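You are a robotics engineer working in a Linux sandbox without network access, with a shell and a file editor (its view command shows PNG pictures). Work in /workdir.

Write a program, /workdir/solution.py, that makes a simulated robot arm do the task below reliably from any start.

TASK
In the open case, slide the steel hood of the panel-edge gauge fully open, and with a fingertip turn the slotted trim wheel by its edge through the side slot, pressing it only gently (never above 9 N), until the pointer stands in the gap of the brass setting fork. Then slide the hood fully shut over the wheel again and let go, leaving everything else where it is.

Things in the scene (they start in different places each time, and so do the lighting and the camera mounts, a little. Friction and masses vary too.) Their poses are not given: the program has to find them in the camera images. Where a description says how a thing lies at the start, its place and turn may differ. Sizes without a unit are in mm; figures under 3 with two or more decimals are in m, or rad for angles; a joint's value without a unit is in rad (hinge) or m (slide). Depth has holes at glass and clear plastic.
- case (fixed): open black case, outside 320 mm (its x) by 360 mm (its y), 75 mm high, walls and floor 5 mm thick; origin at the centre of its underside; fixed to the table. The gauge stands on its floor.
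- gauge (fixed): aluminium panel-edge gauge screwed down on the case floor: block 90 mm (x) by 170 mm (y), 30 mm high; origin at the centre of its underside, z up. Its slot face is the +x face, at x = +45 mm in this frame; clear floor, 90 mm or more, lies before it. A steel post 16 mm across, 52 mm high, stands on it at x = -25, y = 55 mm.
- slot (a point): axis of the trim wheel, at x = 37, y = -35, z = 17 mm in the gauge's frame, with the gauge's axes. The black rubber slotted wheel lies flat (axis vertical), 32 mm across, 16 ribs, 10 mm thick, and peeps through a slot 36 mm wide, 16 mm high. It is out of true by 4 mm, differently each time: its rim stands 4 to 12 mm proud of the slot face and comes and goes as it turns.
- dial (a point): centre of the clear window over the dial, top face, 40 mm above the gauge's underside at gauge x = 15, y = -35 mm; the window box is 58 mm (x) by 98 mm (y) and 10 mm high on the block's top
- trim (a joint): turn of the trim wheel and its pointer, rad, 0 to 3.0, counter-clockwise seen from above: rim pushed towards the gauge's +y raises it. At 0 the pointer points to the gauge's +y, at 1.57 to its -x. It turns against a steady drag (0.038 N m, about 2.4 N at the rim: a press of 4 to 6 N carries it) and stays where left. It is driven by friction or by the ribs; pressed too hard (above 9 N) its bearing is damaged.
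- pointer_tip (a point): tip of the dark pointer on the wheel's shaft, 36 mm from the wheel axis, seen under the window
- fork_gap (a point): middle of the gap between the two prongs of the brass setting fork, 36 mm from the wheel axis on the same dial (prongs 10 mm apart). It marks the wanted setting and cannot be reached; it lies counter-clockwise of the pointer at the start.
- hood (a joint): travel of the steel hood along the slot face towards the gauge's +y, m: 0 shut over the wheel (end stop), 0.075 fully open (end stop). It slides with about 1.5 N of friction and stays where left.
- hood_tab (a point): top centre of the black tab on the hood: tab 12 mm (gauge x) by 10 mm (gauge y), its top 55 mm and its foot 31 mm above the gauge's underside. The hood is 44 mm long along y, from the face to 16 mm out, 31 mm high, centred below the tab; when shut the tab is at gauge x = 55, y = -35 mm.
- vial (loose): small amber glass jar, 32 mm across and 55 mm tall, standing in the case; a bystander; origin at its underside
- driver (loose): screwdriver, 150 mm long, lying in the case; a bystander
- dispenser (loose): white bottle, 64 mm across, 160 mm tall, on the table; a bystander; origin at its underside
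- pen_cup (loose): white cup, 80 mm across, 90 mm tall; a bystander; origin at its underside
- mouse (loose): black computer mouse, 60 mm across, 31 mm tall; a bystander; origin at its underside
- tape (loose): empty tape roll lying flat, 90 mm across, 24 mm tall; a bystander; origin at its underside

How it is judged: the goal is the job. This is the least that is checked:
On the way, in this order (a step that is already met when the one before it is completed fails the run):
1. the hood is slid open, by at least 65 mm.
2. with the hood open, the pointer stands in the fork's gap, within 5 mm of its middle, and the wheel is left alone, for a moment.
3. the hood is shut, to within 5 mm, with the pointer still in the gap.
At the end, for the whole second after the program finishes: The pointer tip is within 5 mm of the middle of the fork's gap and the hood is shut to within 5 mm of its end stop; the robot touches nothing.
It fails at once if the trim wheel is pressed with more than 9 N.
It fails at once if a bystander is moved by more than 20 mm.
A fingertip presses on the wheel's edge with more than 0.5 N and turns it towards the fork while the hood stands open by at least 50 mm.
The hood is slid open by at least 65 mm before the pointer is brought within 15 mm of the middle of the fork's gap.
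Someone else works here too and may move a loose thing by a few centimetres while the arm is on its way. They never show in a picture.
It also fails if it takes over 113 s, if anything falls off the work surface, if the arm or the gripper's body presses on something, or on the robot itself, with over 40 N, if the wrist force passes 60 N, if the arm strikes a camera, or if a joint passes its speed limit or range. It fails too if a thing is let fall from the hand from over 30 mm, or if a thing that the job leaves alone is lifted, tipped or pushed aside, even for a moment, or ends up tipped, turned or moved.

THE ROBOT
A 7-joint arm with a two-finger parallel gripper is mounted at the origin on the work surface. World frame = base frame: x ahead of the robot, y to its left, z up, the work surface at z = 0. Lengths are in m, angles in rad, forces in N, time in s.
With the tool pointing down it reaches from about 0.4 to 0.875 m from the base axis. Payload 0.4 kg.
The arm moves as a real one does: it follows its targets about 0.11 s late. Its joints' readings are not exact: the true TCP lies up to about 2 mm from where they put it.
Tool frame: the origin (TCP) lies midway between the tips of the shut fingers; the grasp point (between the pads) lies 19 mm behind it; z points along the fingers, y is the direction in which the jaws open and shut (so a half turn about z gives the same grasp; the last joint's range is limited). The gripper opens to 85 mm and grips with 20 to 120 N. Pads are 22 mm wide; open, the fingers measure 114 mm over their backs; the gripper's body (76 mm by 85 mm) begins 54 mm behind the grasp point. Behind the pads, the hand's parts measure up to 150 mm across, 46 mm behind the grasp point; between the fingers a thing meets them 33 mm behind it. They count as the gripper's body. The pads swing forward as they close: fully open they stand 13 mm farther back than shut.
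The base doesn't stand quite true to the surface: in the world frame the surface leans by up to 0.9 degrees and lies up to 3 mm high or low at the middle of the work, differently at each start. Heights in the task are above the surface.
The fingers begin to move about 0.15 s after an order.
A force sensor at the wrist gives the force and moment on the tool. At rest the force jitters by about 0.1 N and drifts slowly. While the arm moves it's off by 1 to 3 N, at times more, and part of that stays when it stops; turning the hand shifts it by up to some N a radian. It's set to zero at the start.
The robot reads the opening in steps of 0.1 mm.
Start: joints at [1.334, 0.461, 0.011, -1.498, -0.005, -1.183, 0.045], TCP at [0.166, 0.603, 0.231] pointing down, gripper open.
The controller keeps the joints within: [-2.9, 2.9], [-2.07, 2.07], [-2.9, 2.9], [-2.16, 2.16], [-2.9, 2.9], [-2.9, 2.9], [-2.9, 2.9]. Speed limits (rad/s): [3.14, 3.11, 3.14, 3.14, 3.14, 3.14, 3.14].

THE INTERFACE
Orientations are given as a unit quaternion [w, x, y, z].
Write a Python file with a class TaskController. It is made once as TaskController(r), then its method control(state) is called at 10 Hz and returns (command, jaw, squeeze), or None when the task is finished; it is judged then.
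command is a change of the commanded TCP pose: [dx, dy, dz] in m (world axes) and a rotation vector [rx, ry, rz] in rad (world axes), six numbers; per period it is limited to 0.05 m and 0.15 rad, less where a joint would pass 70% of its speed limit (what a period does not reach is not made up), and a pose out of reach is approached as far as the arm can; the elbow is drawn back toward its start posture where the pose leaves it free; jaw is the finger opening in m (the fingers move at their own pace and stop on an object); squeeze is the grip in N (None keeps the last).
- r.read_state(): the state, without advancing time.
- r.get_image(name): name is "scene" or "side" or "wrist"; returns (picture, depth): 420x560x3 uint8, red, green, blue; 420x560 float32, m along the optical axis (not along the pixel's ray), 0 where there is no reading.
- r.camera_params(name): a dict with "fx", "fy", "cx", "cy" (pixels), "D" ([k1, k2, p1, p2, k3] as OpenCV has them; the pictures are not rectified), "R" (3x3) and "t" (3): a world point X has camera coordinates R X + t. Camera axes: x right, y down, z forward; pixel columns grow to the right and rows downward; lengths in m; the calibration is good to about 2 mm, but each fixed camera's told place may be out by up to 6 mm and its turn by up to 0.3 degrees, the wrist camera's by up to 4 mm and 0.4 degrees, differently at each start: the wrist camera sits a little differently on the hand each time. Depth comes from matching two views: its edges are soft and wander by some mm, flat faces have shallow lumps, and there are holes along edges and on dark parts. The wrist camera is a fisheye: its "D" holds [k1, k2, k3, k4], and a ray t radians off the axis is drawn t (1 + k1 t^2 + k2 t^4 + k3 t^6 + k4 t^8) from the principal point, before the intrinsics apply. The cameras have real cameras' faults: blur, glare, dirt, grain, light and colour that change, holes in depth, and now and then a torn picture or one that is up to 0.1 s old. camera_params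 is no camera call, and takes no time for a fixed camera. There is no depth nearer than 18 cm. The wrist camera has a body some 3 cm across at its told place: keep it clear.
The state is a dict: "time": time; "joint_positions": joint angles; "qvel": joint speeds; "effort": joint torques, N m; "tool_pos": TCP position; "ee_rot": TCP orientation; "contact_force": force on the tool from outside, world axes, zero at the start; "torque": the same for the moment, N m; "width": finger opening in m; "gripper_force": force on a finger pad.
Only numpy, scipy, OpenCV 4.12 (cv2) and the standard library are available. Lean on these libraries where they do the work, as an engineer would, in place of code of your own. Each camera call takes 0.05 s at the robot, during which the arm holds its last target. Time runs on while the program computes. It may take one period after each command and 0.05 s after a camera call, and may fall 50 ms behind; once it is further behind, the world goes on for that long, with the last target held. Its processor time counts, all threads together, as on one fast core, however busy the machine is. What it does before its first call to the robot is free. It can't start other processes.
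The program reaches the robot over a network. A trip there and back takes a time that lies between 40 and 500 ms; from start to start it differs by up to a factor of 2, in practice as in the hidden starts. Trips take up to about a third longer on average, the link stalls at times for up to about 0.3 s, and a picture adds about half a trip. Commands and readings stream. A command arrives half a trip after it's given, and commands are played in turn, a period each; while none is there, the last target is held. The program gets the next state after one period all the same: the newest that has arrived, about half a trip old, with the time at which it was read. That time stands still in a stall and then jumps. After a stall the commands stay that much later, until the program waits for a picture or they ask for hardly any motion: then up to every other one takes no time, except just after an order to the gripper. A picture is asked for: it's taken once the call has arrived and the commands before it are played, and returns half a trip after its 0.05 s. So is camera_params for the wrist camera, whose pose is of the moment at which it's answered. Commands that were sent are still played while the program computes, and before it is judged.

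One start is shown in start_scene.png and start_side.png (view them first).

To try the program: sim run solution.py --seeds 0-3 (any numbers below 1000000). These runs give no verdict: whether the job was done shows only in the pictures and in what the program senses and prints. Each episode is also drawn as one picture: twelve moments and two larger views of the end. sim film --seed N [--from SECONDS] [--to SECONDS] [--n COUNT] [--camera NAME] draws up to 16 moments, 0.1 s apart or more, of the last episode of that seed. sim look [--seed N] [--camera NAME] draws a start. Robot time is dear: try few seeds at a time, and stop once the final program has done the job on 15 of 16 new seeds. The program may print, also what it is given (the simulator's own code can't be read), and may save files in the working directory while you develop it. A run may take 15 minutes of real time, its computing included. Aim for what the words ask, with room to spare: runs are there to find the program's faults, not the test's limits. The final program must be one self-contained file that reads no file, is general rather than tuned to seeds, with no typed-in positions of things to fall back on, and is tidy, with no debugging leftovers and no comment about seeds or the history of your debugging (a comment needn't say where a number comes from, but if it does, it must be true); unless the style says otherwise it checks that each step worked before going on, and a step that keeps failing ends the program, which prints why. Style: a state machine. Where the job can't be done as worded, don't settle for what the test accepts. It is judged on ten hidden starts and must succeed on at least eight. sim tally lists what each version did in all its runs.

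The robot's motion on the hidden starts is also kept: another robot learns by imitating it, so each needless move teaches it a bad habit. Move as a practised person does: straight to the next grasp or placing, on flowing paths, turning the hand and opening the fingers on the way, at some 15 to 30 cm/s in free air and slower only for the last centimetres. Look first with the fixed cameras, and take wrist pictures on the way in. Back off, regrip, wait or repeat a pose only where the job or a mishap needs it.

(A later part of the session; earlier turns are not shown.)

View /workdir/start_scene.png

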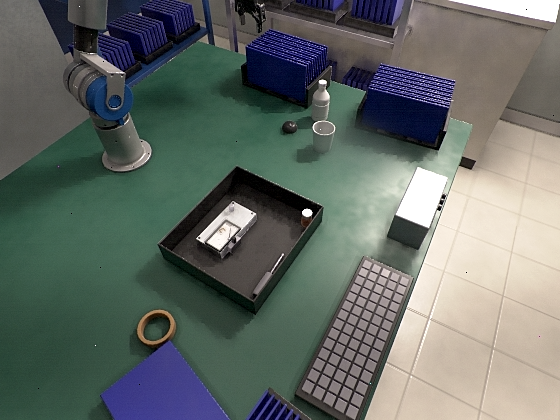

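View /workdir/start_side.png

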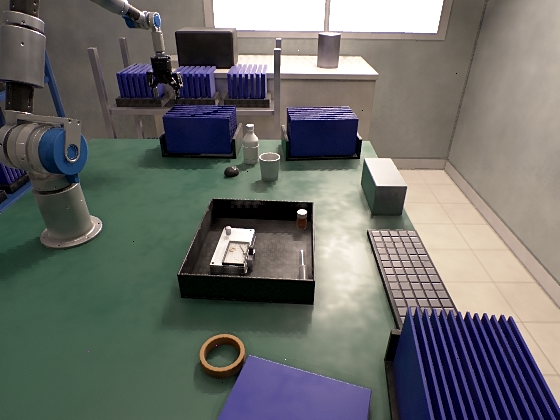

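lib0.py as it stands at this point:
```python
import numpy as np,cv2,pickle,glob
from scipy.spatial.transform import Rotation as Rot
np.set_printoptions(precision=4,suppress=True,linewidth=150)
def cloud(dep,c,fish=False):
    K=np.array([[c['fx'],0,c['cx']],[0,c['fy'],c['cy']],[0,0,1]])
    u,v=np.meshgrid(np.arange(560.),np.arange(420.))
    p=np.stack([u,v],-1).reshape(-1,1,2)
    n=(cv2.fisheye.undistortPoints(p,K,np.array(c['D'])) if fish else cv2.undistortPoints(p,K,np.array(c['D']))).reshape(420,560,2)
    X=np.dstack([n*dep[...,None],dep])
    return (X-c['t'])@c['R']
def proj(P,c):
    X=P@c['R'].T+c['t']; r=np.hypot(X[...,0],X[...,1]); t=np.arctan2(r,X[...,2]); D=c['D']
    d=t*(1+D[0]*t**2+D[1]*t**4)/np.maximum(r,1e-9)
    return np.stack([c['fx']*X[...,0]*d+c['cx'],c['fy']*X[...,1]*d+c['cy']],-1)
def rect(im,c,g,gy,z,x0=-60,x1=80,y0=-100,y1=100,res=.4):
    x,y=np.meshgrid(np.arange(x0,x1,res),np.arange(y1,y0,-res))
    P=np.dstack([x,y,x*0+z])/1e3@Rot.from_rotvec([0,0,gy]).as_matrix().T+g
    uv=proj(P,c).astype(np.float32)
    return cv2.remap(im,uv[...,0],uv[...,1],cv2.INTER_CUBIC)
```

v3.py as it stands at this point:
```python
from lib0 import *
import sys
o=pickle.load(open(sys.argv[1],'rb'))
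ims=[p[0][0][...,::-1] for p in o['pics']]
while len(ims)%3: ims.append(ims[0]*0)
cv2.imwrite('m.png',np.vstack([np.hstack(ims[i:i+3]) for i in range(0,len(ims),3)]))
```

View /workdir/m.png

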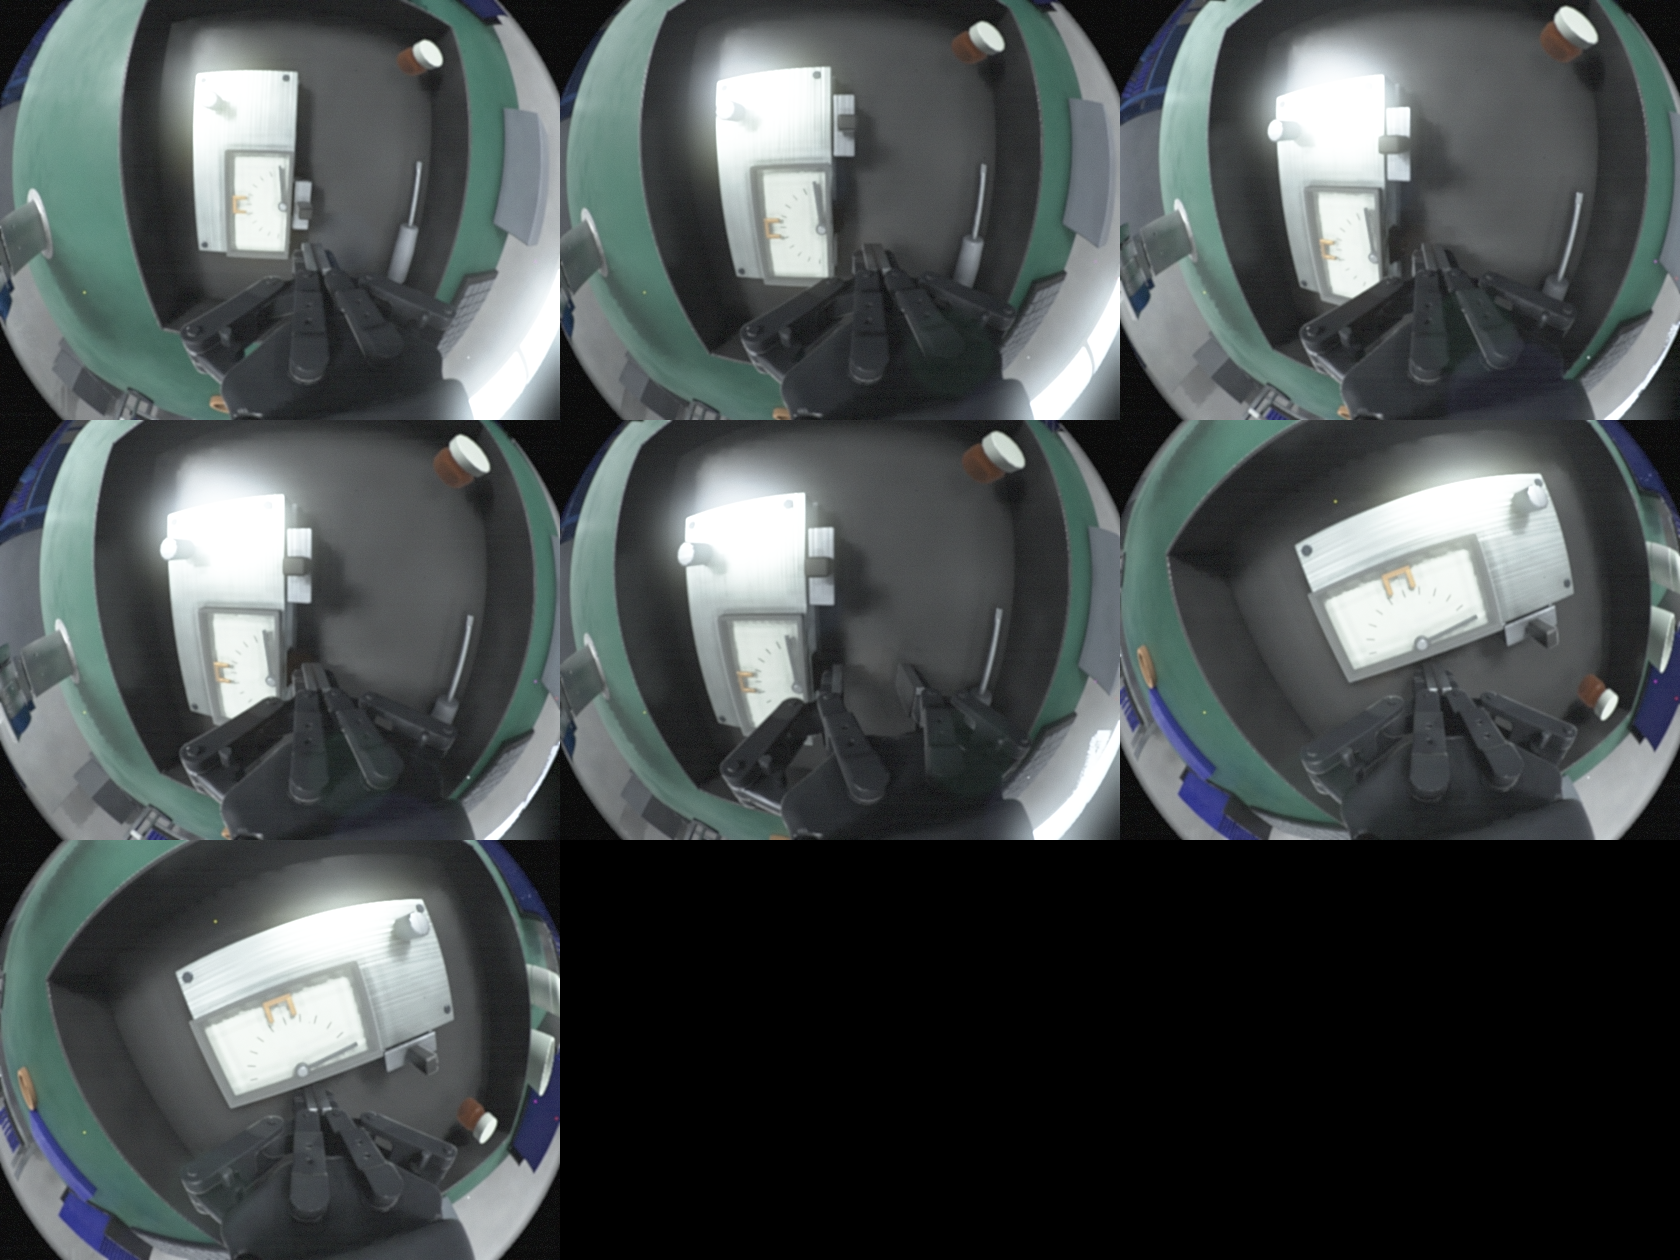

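```bash
cd /workdir; cat > v7.py <<'E'
from lib0 import *
o=pickle.load(open(glob.glob('d/e2*')[0],'rb'))
out=[]
for i in (1,2,3,4,5,6):
    (im,_),c,st,_=o['pics'][i]
    r=rect(im,c,o['g'],o['gy'],20,30,120,-80,10,.17)[...,::-1]
    out.append((np.clip(r/130.,0,1)**.8*255).astype(np.uint8))
cv2.imwrite('m.png',np.vstack([np.hstack(out[:3]),np.hstack(out[3:])]))
E
python3 v7.py
```

View /workdir/m.png

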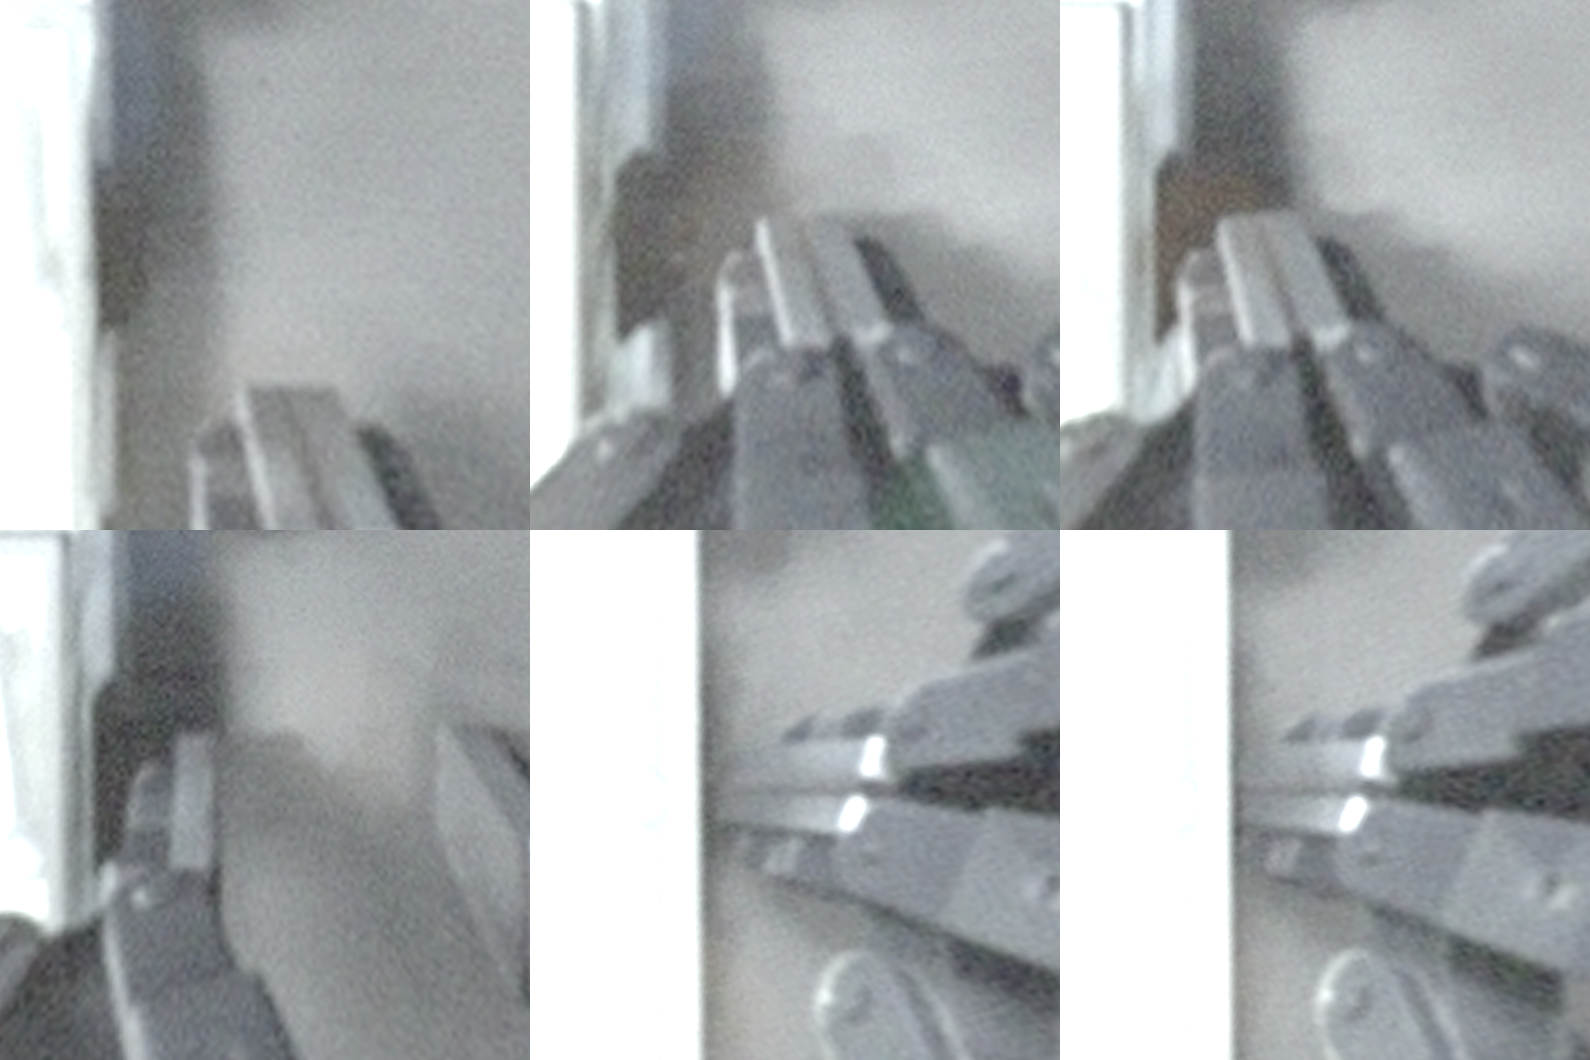

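```bash
cd /workdir; cat > v8.py <<'E'
from lib0 import *
o=pickle.load(open(glob.glob('d/e2*')[0],'rb'))
for tag in ['stop','shut_back','open_back','side']:
    L=[l for l in o['log'] if l['tag']==tag]
    Rt=Rot.from_quat(L[20]['ee_rot'],scalar_first=True).inv()
    F=Rt.apply([l['contact_force'] for l in L]);T=Rt.apply([l['torque'] for l in L]);g=np.array([l['gripper_force'] for l in L])
    z=g<0.02; print(tag,z.sum(),T[z].std(0),F[z].std(0),g[z][:6]); F-=F[z].mean(0);T-=T[z].mean(0)
    for i in np.nonzero(g>0.9)[0][::4]:
        f,t=F[i],T[i]; r=np.cross(f,t)/(f@f); k=np.argmax(abs(f[:2]))
        print(f.round(2),g[i].round(3),(1e3*(r-f*r[k]/f[k])).round(1),(f/f[k]).round(2))
print(np.array([l['joint_positions'] for l in L])[::3])
print(np.array([l['effort'] for l in L])[::3])
E
python3 v8.py
```

```text
stop 1 [0. 0. 0.] [0. 0. 0.] [0.0018]
[-2.02 -1.53  1.48] 1.039 [  0.   -8.9 192.5] [ 1.    0.76 -0.73]
[-5.   -2.05  4.17] 2.525 [  0.   -6.8 193.3] [ 1.    0.41 -0.83]
[-6.88 -1.39  5.36] 3.429 [  0.   -2.4 189.8] [ 1.    0.2  -0.78]
[-8.86 -0.75  7.53] 4.424 [  0.   -2.  190.8] [ 1.    0.08 -0.85]
[-10.08  -0.28   8.57] 5.003 [  0.   -1.  190.8] [ 1.    0.03 -0.85]
[-9.72 -0.61  8.59] 4.82 [  0.   -4.3 189.5] [ 1.    0.06 -0.88]
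[-9.41 -0.69  8.52] 4.664 [  0.   -3.7 191.6] [ 1.    0.07 -0.91]
[-9.27 -0.74  8.55] 4.583 [  0.   -3.2 189.5] [ 1.    0.08 -0.92]
[-9.19 -0.65  8.6 ] 4.533 [  0.   -4.2 190.5] [ 1.    0.07 -0.94]
shut_back 25 [0.0056 0.0066 0.0064] [0.0924 0.0797 0.1221] [0. 0. 0. 0. 0. 0.]
[ 0.02  2.18 -0.19] 1.047 [ -3.7   0.  183.8] [ 0.01  1.   -0.09]
[ 0.17  5.41 -0.35] 2.576 [  1.   -0.  185.7] [ 0.03  1.   -0.06]
[ 0.04  6.58 -0.17] 3.148 [  4.1   0.  189.4] [ 0.01  1.   -0.03]
[-0.17  6.58 -0.25] 3.156 [  2.6   0.  189.1] [-0.03  1.   -0.04]
[-0.14  6.63 -0.37] 3.177 [  3.7   0.  187.8] [-0.02  1.   -0.06]
[ 0.1   6.3  -0.43] 3.018 [  3.3   0.  188.8] [ 0.02  1.   -0.07]
[0.13 6.16 0.29] 2.887 [  1.8   0.  191.4] [0.02 1.   0.05]
open_back 15 [0.0048 0.0074 0.0066] [0.0967 0.0695 0.062 ] [0. 0. 0. 0. 0. 0.]
[-0.04  2.96 -1.68] 0.966 [  2.3   0.  160.6] [-0.01  1.   -0.57]
[-0.17  5.11 -2.54] 2.296 [  3.4   0.  169.7] [-0.03  1.   -0.5 ]
[ 0.06  2.59 -5.96] 2.941 [  0.6   0.  124.3] [ 0.02  1.   -2.3 ]
[ 0.08  2.66 -5.82] 2.895 [ -0.9   0.  131.1] [ 0.03  1.   -2.19]
[ 0.08  2.72 -5.84] 2.849 [  1.2   0.  136.9] [ 0.03  1.   -2.15]
[ 0.    2.83 -5.82] 2.844 [  2.1   0.  135.3] [ 0.    1.   -2.05]
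[-0.09  2.25 -2.1 ] 1.099 [  2.2   0.  172.5] [-0.04  1.   -0.93]
side 21 [0.0077 0.0069 0.0051] [0.0935 0.0677 0.0718] [0. 0. 0. 0. 0. 0.]
[-2.06  0.68  1.1 ] 1.158 [  0.   -3.2 209.4] [ 1.   -0.33 -0.53]
[-5.17  1.77  2.91] 2.693 [  0.    1.8 194.2] [ 1.   -0.34 -0.56]
[-6.17  1.99  3.2 ] 3.185 [  0.   -1.2 192. ] [ 1.   -0.32 -0.52]
[-5.91  2.02  3.1 ] 3.075 [  0.    1.1 191. ] [ 1.   -0.34 -0.52]
[-5.5   1.78  2.92] 2.901 [  0.   -1.8 196.7] [ 1.   -0.32 -0.53]
[-4.62  1.48  1.62] 2.44 [  0.    0.6 195.1] [ 1.   -0.32 -0.35]
[-3.25  1.04  0.18] 1.751 [  0.   -3.1 202. ] [ 1.   -0.32 -0.06]
[[ 0.1164  0.6482  0.1475 -1.7634 -0.1313 -0.7391 -2.5168]
 [ 0.129   0.6518  0.1308 -1.7595 -0.1166 -0.739  -2.5286]
 [ 0.1406  0.6528  0.1156 -1.7578 -0.1031 -0.7381 -2.5392]
 [ 0.151   0.6536  0.1019 -1.7565 -0.0909 -0.7373 -2.5488]
 [ 0.1604  0.6543  0.0896 -1.7556 -0.0799 -0.7365 -2.5573]
 [ 0.1689  0.6549  0.0785 -1.755  -0.0701 -0.7357 -2.565 ]
 [ 0.1763  0.6553  0.0689 -1.7547 -0.0613 -0.7349 -2.5717]
 [ 0.1833  0.6557  0.0599 -1.7546 -0.0533 -0.7341 -2.5779]
 [ 0.1892  0.6559  0.0522 -1.7544 -0.0464 -0.7329 -2.5833]
 [ 0.1948  0.6561  0.0448 -1.7542 -0.0399 -0.7315 -2.5883]
 [ 0.2001  0.6562  0.038  -1.7541 -0.0338 -0.7302 -2.593 ]
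 [ 0.2046  0.6564  0.0321 -1.754  -0.0287 -0.7286 -2.5971]
 [ 0.2083  0.6573  0.0271 -1.7528 -0.0241 -0.7287 -2.6008]
 [ 0.2118  0.6581  0.0224 -1.7517 -0.0198 -0.7287 -2.6042]
 [ 0.2147  0.6588  0.0185 -1.7508 -0.0162 -0.7287 -2.607 ]
 [ 0.217   0.6604  0.0152 -1.7483 -0.0129 -0.7311 -2.6097]
 [ 0.2189  0.6622  0.0124 -1.7456 -0.0102 -0.7345 -2.612 ]]
[[  6.6665 -17.5609  -3.5228  10.5786   0.4356   0.5424  -0.1367]
 [  6.7751 -17.8864  -3.6253  10.518    0.4332   0.4975  -0.1537]
 [  6.7032 -17.6288  -3.7221  10.555    0.4356   0.5048  -0.1388]
 [  6.6882 -17.6586  -3.7967  10.5561   0.4368   0.5211  -0.143 ]
 [  6.6836 -17.6782  -3.8944  10.5578   0.4355   0.5092  -0.143 ]
 [  6.6703 -17.6707  -3.9812  10.5422   0.4409   0.4973  -0.145 ]
 [  6.6638 -17.6563  -4.0189  10.5405   0.4436   0.5054  -0.1372]
 [  6.6877 -17.6727  -4.0915  10.5335   0.4518   0.4822  -0.1374]
 [  6.718  -17.6091  -4.1297   9.9431   0.5003   0.2219  -0.1439]
 [  6.9039 -17.7586  -4.1416   8.9694   0.612   -0.347   -0.1459]
 [  7.167  -18.0119  -4.137    7.4092   0.7693  -1.0376  -0.1462]
 [  7.2329 -17.8295  -4.1744   7.446    0.8436  -1.4165  -0.1474]
 [  7.2297 -17.9726  -4.1883   7.4614   0.8142  -1.48    -0.1416]
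 [  7.2348 -17.9485  -4.2043   7.5237   0.8078  -1.5727  -0.1351]
 [  7.1609 -17.7185  -4.1957   7.725    0.7884  -1.6818  -0.139 ]
 [  7.0969 -17.5484  -4.2206   7.9892   0.7316  -1.9386  -0.1381]
 [  6.9851 -17.2073  -4.2838   7.9449   0.718   -1.8421  -0.1434]]
```

```bash
cd /workdir; cat > v9.py <<'E'
from lib0 import *
from scipy.optimize import least_squares
L=sum([pickle.load(open(f,'rb'))['log'] for f in glob.glob('d/e[12]*')],[])[::3]
q=np.array([l['joint_positions'] for l in L]);P=np.array([l['tool_pos'] for l in L]);Q=Rot.from_quat([l['ee_rot'] for l in L],scalar_first=True)
import itertools
best=[]
for sg in itertools.product([1,-1],repeat=5):
    ax=[[0,0,1],[0,1,0],[0,0,sg[0]],[0,sg[1],0],[0,0,sg[2]],[0,sg[3],0],[0,0,sg[4]]]
    Rs=[Rot.identity(len(q))]
    for i in range(7): Rs.append(Rs[-1]*Rot.from_rotvec(q[:,i:i+1]*ax[i]))
    d=Rs[-1].inv()*Q; e=(d*d.mean().inv()).magnitude().mean()
    best.append((e,sg,Rs,d.mean().as_rotvec()))
e,sg,Rs,d=min(best,key=lambda b:b[0]);print(e,sg,d)
A=np.concatenate([Rs[0].as_matrix()[:,:,2:],Rs[2].as_matrix()[:,:,[0,2]],Rs[4].as_matrix()[:,:,[0,2]],Rs[7].as_matrix()],2).reshape(-1,8)
x=np.linalg.lstsq(A,P.ravel(),rcond=None)[0];print(x,np.std(A@x-P.ravel()))
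E
python3 v9.py
```

```text
4.86819582387948e-16 (1, -1, 1, -1, 1) [ 0.     -0.      3.1412]
[ 0.2952  0.0203  0.4712  0.0389  0.4576  0.0249 -0.0012  0.2687] 0.007190814583723845
```

```bash
cd /workdir; cat >> v9.py <<'E'
cols=[(0,2),(1,0),(1,1),(2,0),(2,2),(3,0),(3,1),(4,0),(4,2),(5,0),(5,1),(6,0),(6,2),(7,0),(7,1)]
A=np.stack([Rs[i].as_matrix()[:,:,k] for i,k in cols],2).reshape(-1,len(cols))
x=np.linalg.lstsq(A,P.ravel(),rcond=None)[0];print(list(zip(cols,x.round(4).tolist())),np.std(A@x-P.ravel()))
E
python3 v9.py
```

```text
4.86819582387948e-16 (1, -1, 1, -1, 1) [ 0.     -0.      3.1412]
[ 0.2952  0.0203  0.4712  0.0389  0.4576  0.0249 -0.0012  0.2687] 0.007190814583723845
[((0, 2), 0.2726), ((1, 0), -0.0), ((1, 1), 0.0761), ((2, 0), 0.0), ((2, 2), 0.4756), ((3, 0), 0.0), ((3, 1), -0.0598), ((4, 0), 0.0), ((4, 2), 0.4453), ((5, 0), 0.0), ((5, 1), -0.0415), ((6, 0), 0.0), ((6, 2), 0.2986), ((7, 0), -0.0), ((7, 1), -0.0)] 2.815755044190994e-16
```

```bash
cd /workdir; cat >> base.py <<'E'
def tip_tool(w):
    s=(w/2-0.0057)/0.0575
    return np.array([0,w/2,-0.0575*(0.995-np.sqrt(1-s*s))])
class B3(B2):
    W0=0.076
    def TP(s,x,y,z): return s.W(x,y,z)-s.H.apply(tip_tool(s.W0))
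    def tip(s):
        st=s.st
        return 1e3*s.L(st['tool_pos']+Rot.from_quat(st['ee_rot'],scalar_first=True).apply(tip_tool(st['width']))-s.g)
E
(cat base.py; cat <<'E'
class TaskController(B3):
    NAME='e3'
    def control(s,st):
        o=super().control(st)
        if o is not None: s.log[-1].update(jaw=s.jaw,tip=s.tip())
        return o
    def run(s):
        s.find(); s.jaw=s.W0; s.H=s.T(90,28); s.sq=20
        yield from s.move(s.TP(51,-40,150),s.H); yield from s.move(s.TP(51,-62,75)); yield from s.hold(3); s.refine(); s.H=s.T(90,28)
        yield from s.move(s.TP(51,-62,41),s.H); s.tag='open'
        yield from s.move(s.TP(51,16,41),v=0.08)
        ey=Rz(s.gy).apply([0,1,0]); ex=Rz(s.gy).apply([1,0,0])
        for i in range(40):
            if s.st['gripper_force']>1.8 and s.tip()[1]>15: break
            yield s.p+ey*0.0006,s.R
        dy=s.tip()[1]-24; print('dy',dy); s.g=s.g+ey*dy/1e3; s.tag=''
        yield from s.move(s.TP(64,-20,38)); yield from s.move(s.TP(63,-43,16),v=.1); yield from s.hold(3); s.pic(); s.tag='touch'
        for i in range(50):
            if s.st['gripper_force']>0.15: break
            yield s.p-ex*0.0004,s.R
        s.tag='press'
        for i in range(110):
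            N=2*s.st['gripper_force']
            s.jaw=float(np.clip(s.st['width']+(N-4.5)/5*2/1.2e3,0.066,0.085))
            v=0 if i<12 or i>98 else 0.0003
            if v: s.tag='roll'
            if i%25==24: s.pic()
            yield s.p+ey*v,s.R
        s.tag='rel'; s.jaw=0.085
        yield from s.move(s.p+ex*0.006); yield from s.hold(5); s.pic(); s.tag=''
E
) > e3.py; sim run e3.py --seeds 1
cat > v6.py <<'E'
from lib0 import *
import sys
o=pickle.load(open(sys.argv[1],'rb')); R=Rot.from_rotvec([0,0,-o['gy']])
for l in o['log']:
    if l['tag'] and (len(sys.argv)<3 or l['tag'] in sys.argv[2:]): print(l['tag'][:3],'%.2f'%l['time'],'%.2f %.2f |'%tuple((R.apply(l['cp']-l['tool_pos'])*1e3)[:2]),'%.2f %.2f %.2f |'%tuple(l['tip']),'%.1f %.1f %.1f |'%tuple(R.apply(l['contact_force'])),'%.2f %.1f N=%.1f'%(l['jaw']*1e3,l['width']*1e3,2*l['gripper_force']))
E
python3 v6.py d/e3* touch press roll rel; python3 v3.py d/e3*
```

View /workdir/m.png

```text
seed 1: ran (30.12 s, 0.47 s of it while the program computed)
  peaks (forces smoothed over 0.04 s; joint_speed as a share of its limit): {'wrist_N': 7.15, 'joint_speed': 0.18}
  printed:
    dy 1.0423214100620193
    /workdir/d/e3_511_142.pkl
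seed 1 drawn, picture: /workdir/pics/film_13_1.png
1 run
tou 12.17 -0.76 -0.63 | 63.37 -42.43 16.98 | 0.9 0.4 -1.2 | 76.00 76.0 N=0.0
tou 12.80 -0.76 0.26 | 62.97 -43.30 16.24 | 0.9 0.6 -0.5 | 76.00 76.0 N=0.0
tou 12.90 -1.18 0.43 | 62.99 -43.48 16.24 | 1.1 0.7 -0.5 | 76.00 76.0 N=0.0
tou 13.00 -1.49 0.63 | 62.90 -43.70 16.18 | 0.9 0.4 -0.5 | 76.00 76.0 N=0.0
tou 13.10 -1.40 0.71 | 62.41 -43.77 15.82 | 0.9 0.5 -0.6 | 76.00 76.0 N=0.0
tou 13.20 -1.20 0.28 | 61.80 -43.31 15.39 | 0.8 0.5 -0.5 | 76.00 76.0 N=0.0
tou 13.30 -1.04 -0.01 | 61.23 -43.00 14.98 | 1.1 0.7 -0.5 | 76.00 76.0 N=0.0
tou 13.40 -0.88 -0.18 | 60.66 -42.83 14.66 | 1.0 0.4 -0.7 | 76.00 76.0 N=0.0
tou 13.50 -1.07 -0.32 | 60.46 -42.69 15.20 | 0.9 0.5 -0.6 | 76.00 76.0 N=0.0
tou 13.60 -1.43 -0.46 | 60.44 -42.55 15.98 | 1.0 0.3 -0.7 | 76.00 76.0 N=0.0
tou 13.70 -1.65 -0.49 | 60.26 -42.51 16.46 | 1.0 0.4 -0.9 | 76.00 76.0 N=0.0
tou 13.80 -1.75 -0.31 | 59.97 -42.70 16.67 | 1.1 0.4 -0.9 | 76.00 76.0 N=0.0
tou 13.89 -1.82 -0.16 | 59.64 -42.86 16.73 | 1.1 0.4 -1.0 | 76.00 76.0 N=0.0
tou 14.00 -1.78 -0.20 | 59.20 -42.83 16.75 | 1.0 0.5 -0.9 | 76.00 76.0 N=0.0
tou 14.10 -1.79 -0.23 | 58.81 -42.80 16.77 | 0.9 0.6 -0.8 | 76.00 76.0 N=0.0
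tou 14.20 -1.80 -0.24 | 58.42 -42.78 16.78 | 1.1 0.5 -0.7 | 76.00 76.0 N=0.0
tou 14.30 -1.83 -0.25 | 58.05 -42.77 16.78 | 1.2 0.5 -0.8 | 76.00 76.0 N=0.1
pre 14.39 -1.59 -0.28 | 57.82 -42.74 16.80 | 1.5 0.5 -0.8 | 74.66 76.0 N=0.4
pre 14.49 -1.38 -0.30 | 57.61 -42.72 16.84 | 1.9 0.6 -0.9 | 74.80 76.0 N=0.8
pre 14.60 -1.17 -0.32 | 57.41 -42.70 16.87 | 2.7 0.8 -1.1 | 74.99 76.0 N=1.4
pre 14.70 -1.00 -0.35 | 57.24 -42.67 16.92 | 3.4 0.8 -1.2 | 75.19 76.0 N=2.0
pre 14.80 -1.37 -0.45 | 56.85 -42.57 16.83 | 5.4 0.7 -1.0 | 74.54 74.8 N=3.9
pre 14.90 -1.36 -0.48 | 56.84 -42.54 16.88 | 4.9 0.6 -1.1 | 74.45 74.8 N=3.6
pre 15.00 -1.28 -0.53 | 56.91 -42.50 16.87 | 4.8 0.3 -0.8 | 74.66 75.0 N=3.5
pre 15.10 -1.12 -0.52 | 56.83 -42.50 16.83 | 5.1 0.1 -0.7 | 74.88 75.1 N=3.7
pre 15.20 -1.21 -0.52 | 56.61 -42.48 16.81 | 7.2 0.3 -0.6 | 74.98 74.6 N=5.6
pre 15.30 -1.22 -0.54 | 56.55 -42.46 16.80 | 7.2 0.3 -0.6 | 74.91 74.5 N=5.7
pre 15.40 -1.20 -0.49 | 56.60 -42.52 16.80 | 6.7 0.6 -0.6 | 74.79 74.6 N=5.0
pre 15.50 -1.17 -0.47 | 56.72 -42.54 16.81 | 5.9 0.4 -0.7 | 74.84 74.9 N=4.4
rol 15.60 -1.14 -0.18 | 56.77 -42.54 16.82 | 5.9 0.4 -0.8 | 74.97 75.0 N=4.4
rol 15.70 -1.10 0.11 | 56.73 -42.52 16.84 | 6.2 0.3 -0.9 | 75.06 75.0 N=4.7
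rol 15.80 -1.13 0.41 | 56.68 -42.53 16.83 | 6.6 0.5 -0.8 | 75.03 74.9 N=5.0
rol 15.90 -1.13 0.69 | 56.68 -42.51 16.83 | 6.5 0.3 -0.8 | 75.02 74.9 N=4.9
rol 16.00 -1.09 0.94 | 56.71 -42.48 16.84 | 6.1 0.1 -0.9 | 75.08 75.0 N=4.7
rol 16.09 -1.04 1.18 | 56.67 -42.43 16.84 | 5.8 -0.1 -0.9 | 75.06 75.0 N=4.6
rol 16.20 -1.02 1.43 | 56.72 -42.39 16.84 | 5.8 -0.2 -0.8 | 75.21 75.1 N=4.7
rol 16.30 -1.02 1.68 | 56.65 -42.36 16.85 | 6.0 -0.4 -0.8 | 75.11 75.0 N=4.8
rol 16.40 -1.00 1.96 | 56.70 -42.35 16.86 | 6.0 -0.5 -0.8 | 75.22 75.1 N=4.8
rol 16.49 -0.99 2.20 | 56.69 -42.31 16.86 | 5.8 -0.6 -0.8 | 75.25 75.1 N=4.8
rol 16.60 -0.92 2.45 | 56.70 -42.27 16.87 | 5.7 -0.8 -1.0 | 75.35 75.3 N=4.8
rol 16.70 -0.92 2.67 | 56.62 -42.20 16.87 | 5.9 -1.0 -0.9 | 75.33 75.1 N=5.1
rol 16.80 -0.90 2.92 | 56.67 -42.16 16.87 | 5.6 -1.2 -0.9 | 75.39 75.3 N=4.9
rol 17.43 -0.80 3.06 | 56.65 -42.04 16.90 | 5.6 -1.5 -1.1 | 75.55 75.4 N=5.0
rol 17.52 -0.80 3.36 | 56.65 -42.04 16.90 | 5.7 -1.6 -1.0 | 75.55 75.4 N=5.0
rol 17.62 -0.81 3.65 | 56.66 -42.04 16.90 | 5.6 -1.5 -1.0 | 75.55 75.4 N=5.0
rol 17.73 -0.79 3.95 | 56.63 -42.05 16.89 | 5.5 -1.3 -1.0 | 75.50 75.4 N=4.8
rol 17.82 -0.70 4.08 | 56.62 -41.88 16.93 | 5.5 -1.6 -1.1 | 75.63 75.5 N=4.8
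rol 17.93 -0.68 4.14 | 56.60 -41.64 16.91 | 5.5 -1.5 -1.0 | 75.64 75.5 N=4.8
rol 18.02 -0.67 4.31 | 56.59 -41.52 16.90 | 5.6 -1.5 -1.0 | 75.64 75.5 N=4.9
rol 18.12 -0.67 4.53 | 56.59 -41.46 16.90 | 5.6 -1.6 -1.0 | 75.65 75.5 N=4.9
rol 18.23 -0.63 4.73 | 56.63 -41.36 16.91 | 5.5 -1.6 -0.9 | 75.74 75.6 N=4.8
rol 18.32 -0.58 4.58 | 56.57 -40.89 16.91 | 5.8 -1.5 -1.1 | 75.78 75.6 N=4.9
rol 18.43 -0.54 4.32 | 56.53 -40.32 16.90 | 5.7 -1.5 -0.8 | 75.80 75.6 N=5.0
rol 18.52 -0.49 4.33 | 56.49 -40.02 16.89 | 5.6 -1.5 -0.8 | 75.80 75.6 N=4.9
rol 18.62 -0.43 4.37 | 56.50 -39.75 16.90 | 5.5 -1.6 -1.1 | 75.89 75.8 N=4.8
rol 18.73 -0.40 4.38 | 56.47 -39.47 16.89 | 5.5 -1.7 -0.9 | 75.85 75.8 N=4.7
rol 18.82 -0.30 4.05 | 56.37 -38.81 16.91 | 5.8 -1.6 -0.9 | 75.90 75.8 N=4.9
rol 18.93 -0.21 3.82 | 56.28 -38.25 16.89 | 5.7 -1.5 -0.9 | 75.89 75.8 N=4.9
rol 19.02 -0.14 3.81 | 56.28 -37.94 16.91 | 5.5 -1.6 -0.9 | 75.98 75.9 N=4.7
rol 19.12 -0.03 3.46 | 56.17 -37.25 16.92 | 5.5 -2.0 -1.2 | 76.01 75.9 N=4.8
rol 19.23 0.19 2.65 | 55.95 -36.12 16.90 | 5.6 -1.7 -0.9 | 75.97 75.9 N=4.7
rol 19.32 0.37 2.00 | 55.77 -35.14 16.90 | 5.6 -1.5 -0.8 | 75.90 75.9 N=4.5
rol 19.42 0.55 1.46 | 55.66 -34.28 16.90 | 5.3 -1.4 -0.9 | 75.94 76.0 N=4.2
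rol 19.52 0.66 1.13 | 55.55 -33.64 16.89 | 5.1 -1.5 -0.8 | 75.89 76.0 N=4.1
rol 19.62 0.72 1.04 | 55.49 -33.24 16.88 | 4.8 -1.4 -0.9 | 75.87 76.0 N=4.0
rol 19.73 0.62 0.96 | 55.51 -32.87 17.00 | 4.0 -1.4 -1.4 | 75.47 75.9 N=3.2
rol 19.82 0.58 0.96 | 55.55 -32.57 17.08 | 3.6 -1.6 -1.7 | 75.28 75.9 N=2.6
rol 20.45 0.01 0.02 | 55.90 -31.33 17.40 | 2.0 -0.7 -1.4 | 74.38 75.5 N=1.1
rol 20.54 -0.02 0.32 | 55.93 -31.33 17.41 | 1.9 -0.7 -1.3 | 74.35 75.5 N=1.0
rol 20.65 -0.07 0.60 | 55.98 -31.30 17.44 | 1.7 -0.4 -1.3 | 74.30 75.5 N=0.8
rol 20.74 -0.15 0.88 | 55.91 -31.30 17.45 | 1.7 -0.5 -1.2 | 74.06 75.3 N=0.9
rol 20.85 -0.51 0.99 | 55.74 -31.13 17.47 | 2.3 -1.4 -1.4 | 73.37 74.4 N=1.5
rol 20.95 -0.53 1.06 | 55.76 -30.89 17.50 | 2.4 -1.5 -1.3 | 73.39 74.4 N=1.6
rol 21.05 -0.54 1.15 | 55.77 -30.68 17.51 | 2.5 -1.3 -1.1 | 73.41 74.4 N=1.6
rol 21.15 -0.64 1.10 | 55.73 -30.32 17.48 | 2.6 -1.3 -1.1 | 73.19 74.1 N=1.7
rol 21.25 -0.87 0.92 | 55.58 -29.83 17.20 | 3.4 -1.6 0.1 | 72.75 73.5 N=2.3
rol 21.34 -0.84 0.95 | 55.47 -29.57 17.02 | 3.3 -1.5 0.8 | 72.65 73.3 N=2.4
rol 21.44 -0.76 0.95 | 55.46 -29.28 16.94 | 3.3 -1.6 1.2 | 72.79 73.5 N=2.4
rol 21.55 -0.72 0.97 | 55.27 -28.99 16.84 | 4.1 -1.2 1.2 | 72.77 73.2 N=3.2
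rol 21.65 -0.81 0.88 | 55.13 -28.59 16.83 | 4.3 -1.3 1.2 | 72.44 72.8 N=3.3
rol 21.74 -0.78 0.78 | 55.03 -28.18 16.82 | 4.2 -1.5 1.3 | 72.33 72.7 N=3.4
rol 21.85 -0.69 0.68 | 55.01 -27.80 16.81 | 4.1 -1.4 1.0 | 72.36 72.8 N=3.1
rol 21.94 -0.65 0.75 | 54.97 -27.57 16.80 | 3.9 -1.5 0.8 | 72.33 72.8 N=3.0
rol 22.05 -0.64 0.78 | 54.75 -27.29 16.78 | 4.7 -1.5 1.1 | 72.17 72.4 N=3.7
rol 22.15 -0.61 0.80 | 54.64 -27.01 16.77 | 4.7 -1.3 1.2 | 72.06 72.3 N=3.7
rol 22.25 -0.51 0.84 | 54.53 -26.75 16.53 | 5.1 -1.4 2.5 | 72.15 72.3 N=4.0
rol 22.35 -0.46 0.78 | 54.48 -26.39 16.45 | 4.8 -1.4 2.5 | 72.09 72.3 N=3.8
rol 22.44 -0.45 0.83 | 54.39 -26.14 16.48 | 5.0 -1.4 2.4 | 71.98 72.2 N=3.8
rol 22.55 -0.37 0.79 | 54.24 -25.80 16.49 | 5.1 -1.3 2.3 | 71.92 72.1 N=4.1
rol 22.65 -0.25 0.78 | 54.19 -25.49 16.51 | 4.9 -1.3 2.3 | 72.04 72.2 N=4.0
rol 22.75 -0.19 0.78 | 54.13 -25.19 16.52 | 5.1 -1.2 2.1 | 72.04 72.2 N=4.0
rol 22.85 -0.17 0.79 | 54.04 -24.90 16.54 | 4.9 -1.2 1.8 | 71.80 72.1 N=3.7
rol 23.48 -0.00 0.16 | 53.86 -23.97 16.61 | 4.0 -1.2 1.3 | 71.56 72.1 N=3.0
rol 23.57 -0.07 0.45 | 53.93 -23.97 16.64 | 3.9 -1.1 1.3 | 71.51 72.1 N=2.8
rol 23.68 -0.08 0.75 | 53.94 -23.96 16.52 | 3.7 -1.1 1.9 | 71.51 72.1 N=2.8
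rol 23.77 -0.18 1.03 | 53.89 -23.96 16.38 | 3.9 -1.1 2.2 | 71.27 71.8 N=2.9
rol 23.88 -0.20 1.05 | 53.76 -23.68 16.40 | 4.0 -1.1 2.2 | 71.05 71.6 N=3.0
rol 23.97 -0.15 1.07 | 53.71 -23.39 16.40 | 4.0 -1.0 2.1 | 71.02 71.6 N=2.9
rol 24.07 -0.06 0.90 | 53.62 -22.92 16.35 | 3.8 -1.1 0.3 | 71.02 71.6 N=2.9
rol 24.18 0.01 0.63 | 53.40 -22.33 16.31 | 3.7 -1.2 0.6 | 70.74 71.3 N=2.8
rol 24.27 0.02 0.65 | 53.23 -22.05 16.31 | 3.9 -1.1 0.6 | 70.53 71.0 N=3.0
rol 24.38 0.08 0.76 | 53.18 -21.86 16.31 | 3.8 -1.1 0.5 | 70.48 71.0 N=2.8
rol 24.48 0.12 0.75 | 53.14 -21.56 16.32 | 3.3 -1.3 0.2 | 70.32 71.0 N=2.4
rol 24.57 -0.00 0.85 | 53.12 -21.37 16.41 | 3.2 -1.4 -0.1 | 70.04 70.8 N=2.3
rol 24.68 -0.06 0.95 | 53.02 -21.17 16.43 | 3.2 -1.3 -0.3 | 69.76 70.5 N=2.2
rol 24.77 -0.03 1.05 | 52.99 -20.97 16.47 | 3.3 -1.5 -0.3 | 69.73 70.5 N=2.1
rol 24.88 0.00 0.95 | 52.89 -20.58 16.50 | 2.8 -1.6 -0.3 | 69.51 70.4 N=1.8
rol 24.98 -0.01 0.74 | 52.67 -20.04 16.48 | 2.9 -1.5 -0.8 | 69.14 70.0 N=1.9
rol 25.07 -0.07 0.81 | 52.59 -19.81 16.52 | 2.9 -1.5 -0.6 | 68.86 69.8 N=1.8
rol 25.18 -0.07 0.74 | 52.59 -19.46 16.54 | 2.9 -1.4 -0.7 | 68.85 69.8 N=1.8
rol 25.27 -0.15 0.75 | 52.52 -19.16 16.58 | 2.9 -1.4 -0.8 | 68.60 69.5 N=1.8
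rol 25.38 -0.27 0.56 | 52.43 -18.66 16.63 | 2.8 -0.4 -0.9 | 68.11 69.1 N=1.5
rol 25.48 -0.33 0.34 | 52.33 -18.14 16.47 | 3.4 -0.6 -0.2 | 67.92 68.9 N=1.7
rol 25.57 -0.27 0.44 | 52.27 -17.93 16.32 | 3.2 -0.4 -0.2 | 67.94 68.9 N=1.7
rol 25.68 -0.32 0.59 | 52.18 -17.79 16.32 | 3.7 -0.8 -0.4 | 67.75 68.6 N=1.9
rol 25.77 -0.44 0.74 | 52.00 -17.65 16.37 | 3.9 -0.7 -0.3 | 67.31 68.1 N=2.1
rol 25.88 -0.42 0.55 | 51.91 -17.47 16.37 | 4.0 -0.6 -0.2 | 67.20 68.0 N=2.2
rol 26.50 -0.10 -0.53 | 51.22 -16.38 16.42 | 3.6 -0.7 -0.5 | 66.45 67.3 N=1.9
rol 26.61 -0.12 -0.54 | 51.24 -16.36 16.42 | 3.5 -0.8 -0.6 | 66.45 67.3 N=1.9
rol 26.71 -0.12 -0.54 | 51.23 -16.37 16.42 | 3.5 -0.8 -0.5 | 66.45 67.3 N=1.9
rol 26.81 -0.10 -0.54 | 51.14 -16.37 16.41 | 3.7 -0.8 -0.4 | 66.36 67.2 N=2.0
rol 26.91 -0.22 -0.57 | 50.83 -16.33 16.44 | 4.1 -0.5 -0.5 | 66.00 66.4 N=2.5
rol 27.00 -0.24 -0.58 | 50.84 -16.32 16.45 | 4.1 -0.5 -0.5 | 66.00 66.4 N=2.4
rol 27.11 -0.24 -0.58 | 50.85 -16.33 16.46 | 4.0 -0.5 -0.5 | 66.00 66.4 N=2.4
rol 27.21 -0.23 -0.58 | 50.84 -16.32 16.45 | 4.1 -0.4 -0.6 | 66.00 66.4 N=2.5
rol 27.30 -0.31 -0.59 | 50.70 -16.32 16.47 | 4.3 -0.1 -0.6 | 66.00 66.0 N=2.8
rol 27.40 -0.31 -0.60 | 50.70 -16.30 16.47 | 4.3 -0.1 -0.6 | 66.00 66.0 N=2.7
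rel 27.50 2.68 -0.59 | 50.71 -16.31 16.48 | 4.1 -0.2 -0.6 | 85.00 66.0 N=2.7
rel 27.61 5.68 -0.60 | 50.71 -16.30 16.48 | 4.3 -0.2 -0.6 | 85.00 66.0 N=2.7
rel 27.70 5.68 -0.61 | 50.71 -16.30 16.48 | 4.2 -0.2 -0.6 | 85.00 66.0 N=2.7
rel 27.80 5.46 -0.65 | 50.93 -16.26 16.67 | 2.6 -0.5 -1.5 | 85.00 66.0 N=1.5
rel 27.91 4.04 -1.60 | 56.32 -15.27 16.90 | 0.6 0.2 -0.9 | 85.00 73.0 N=0.0
rel 28.01 1.44 -2.60 | 66.05 -14.25 17.34 | 1.4 0.4 -0.5 | 85.00 84.6 N=0.0
rel 28.11 0.93 -2.70 | 66.81 -14.16 17.12 | 0.9 0.4 -0.7 | 85.00 85.0 N=0.0
```

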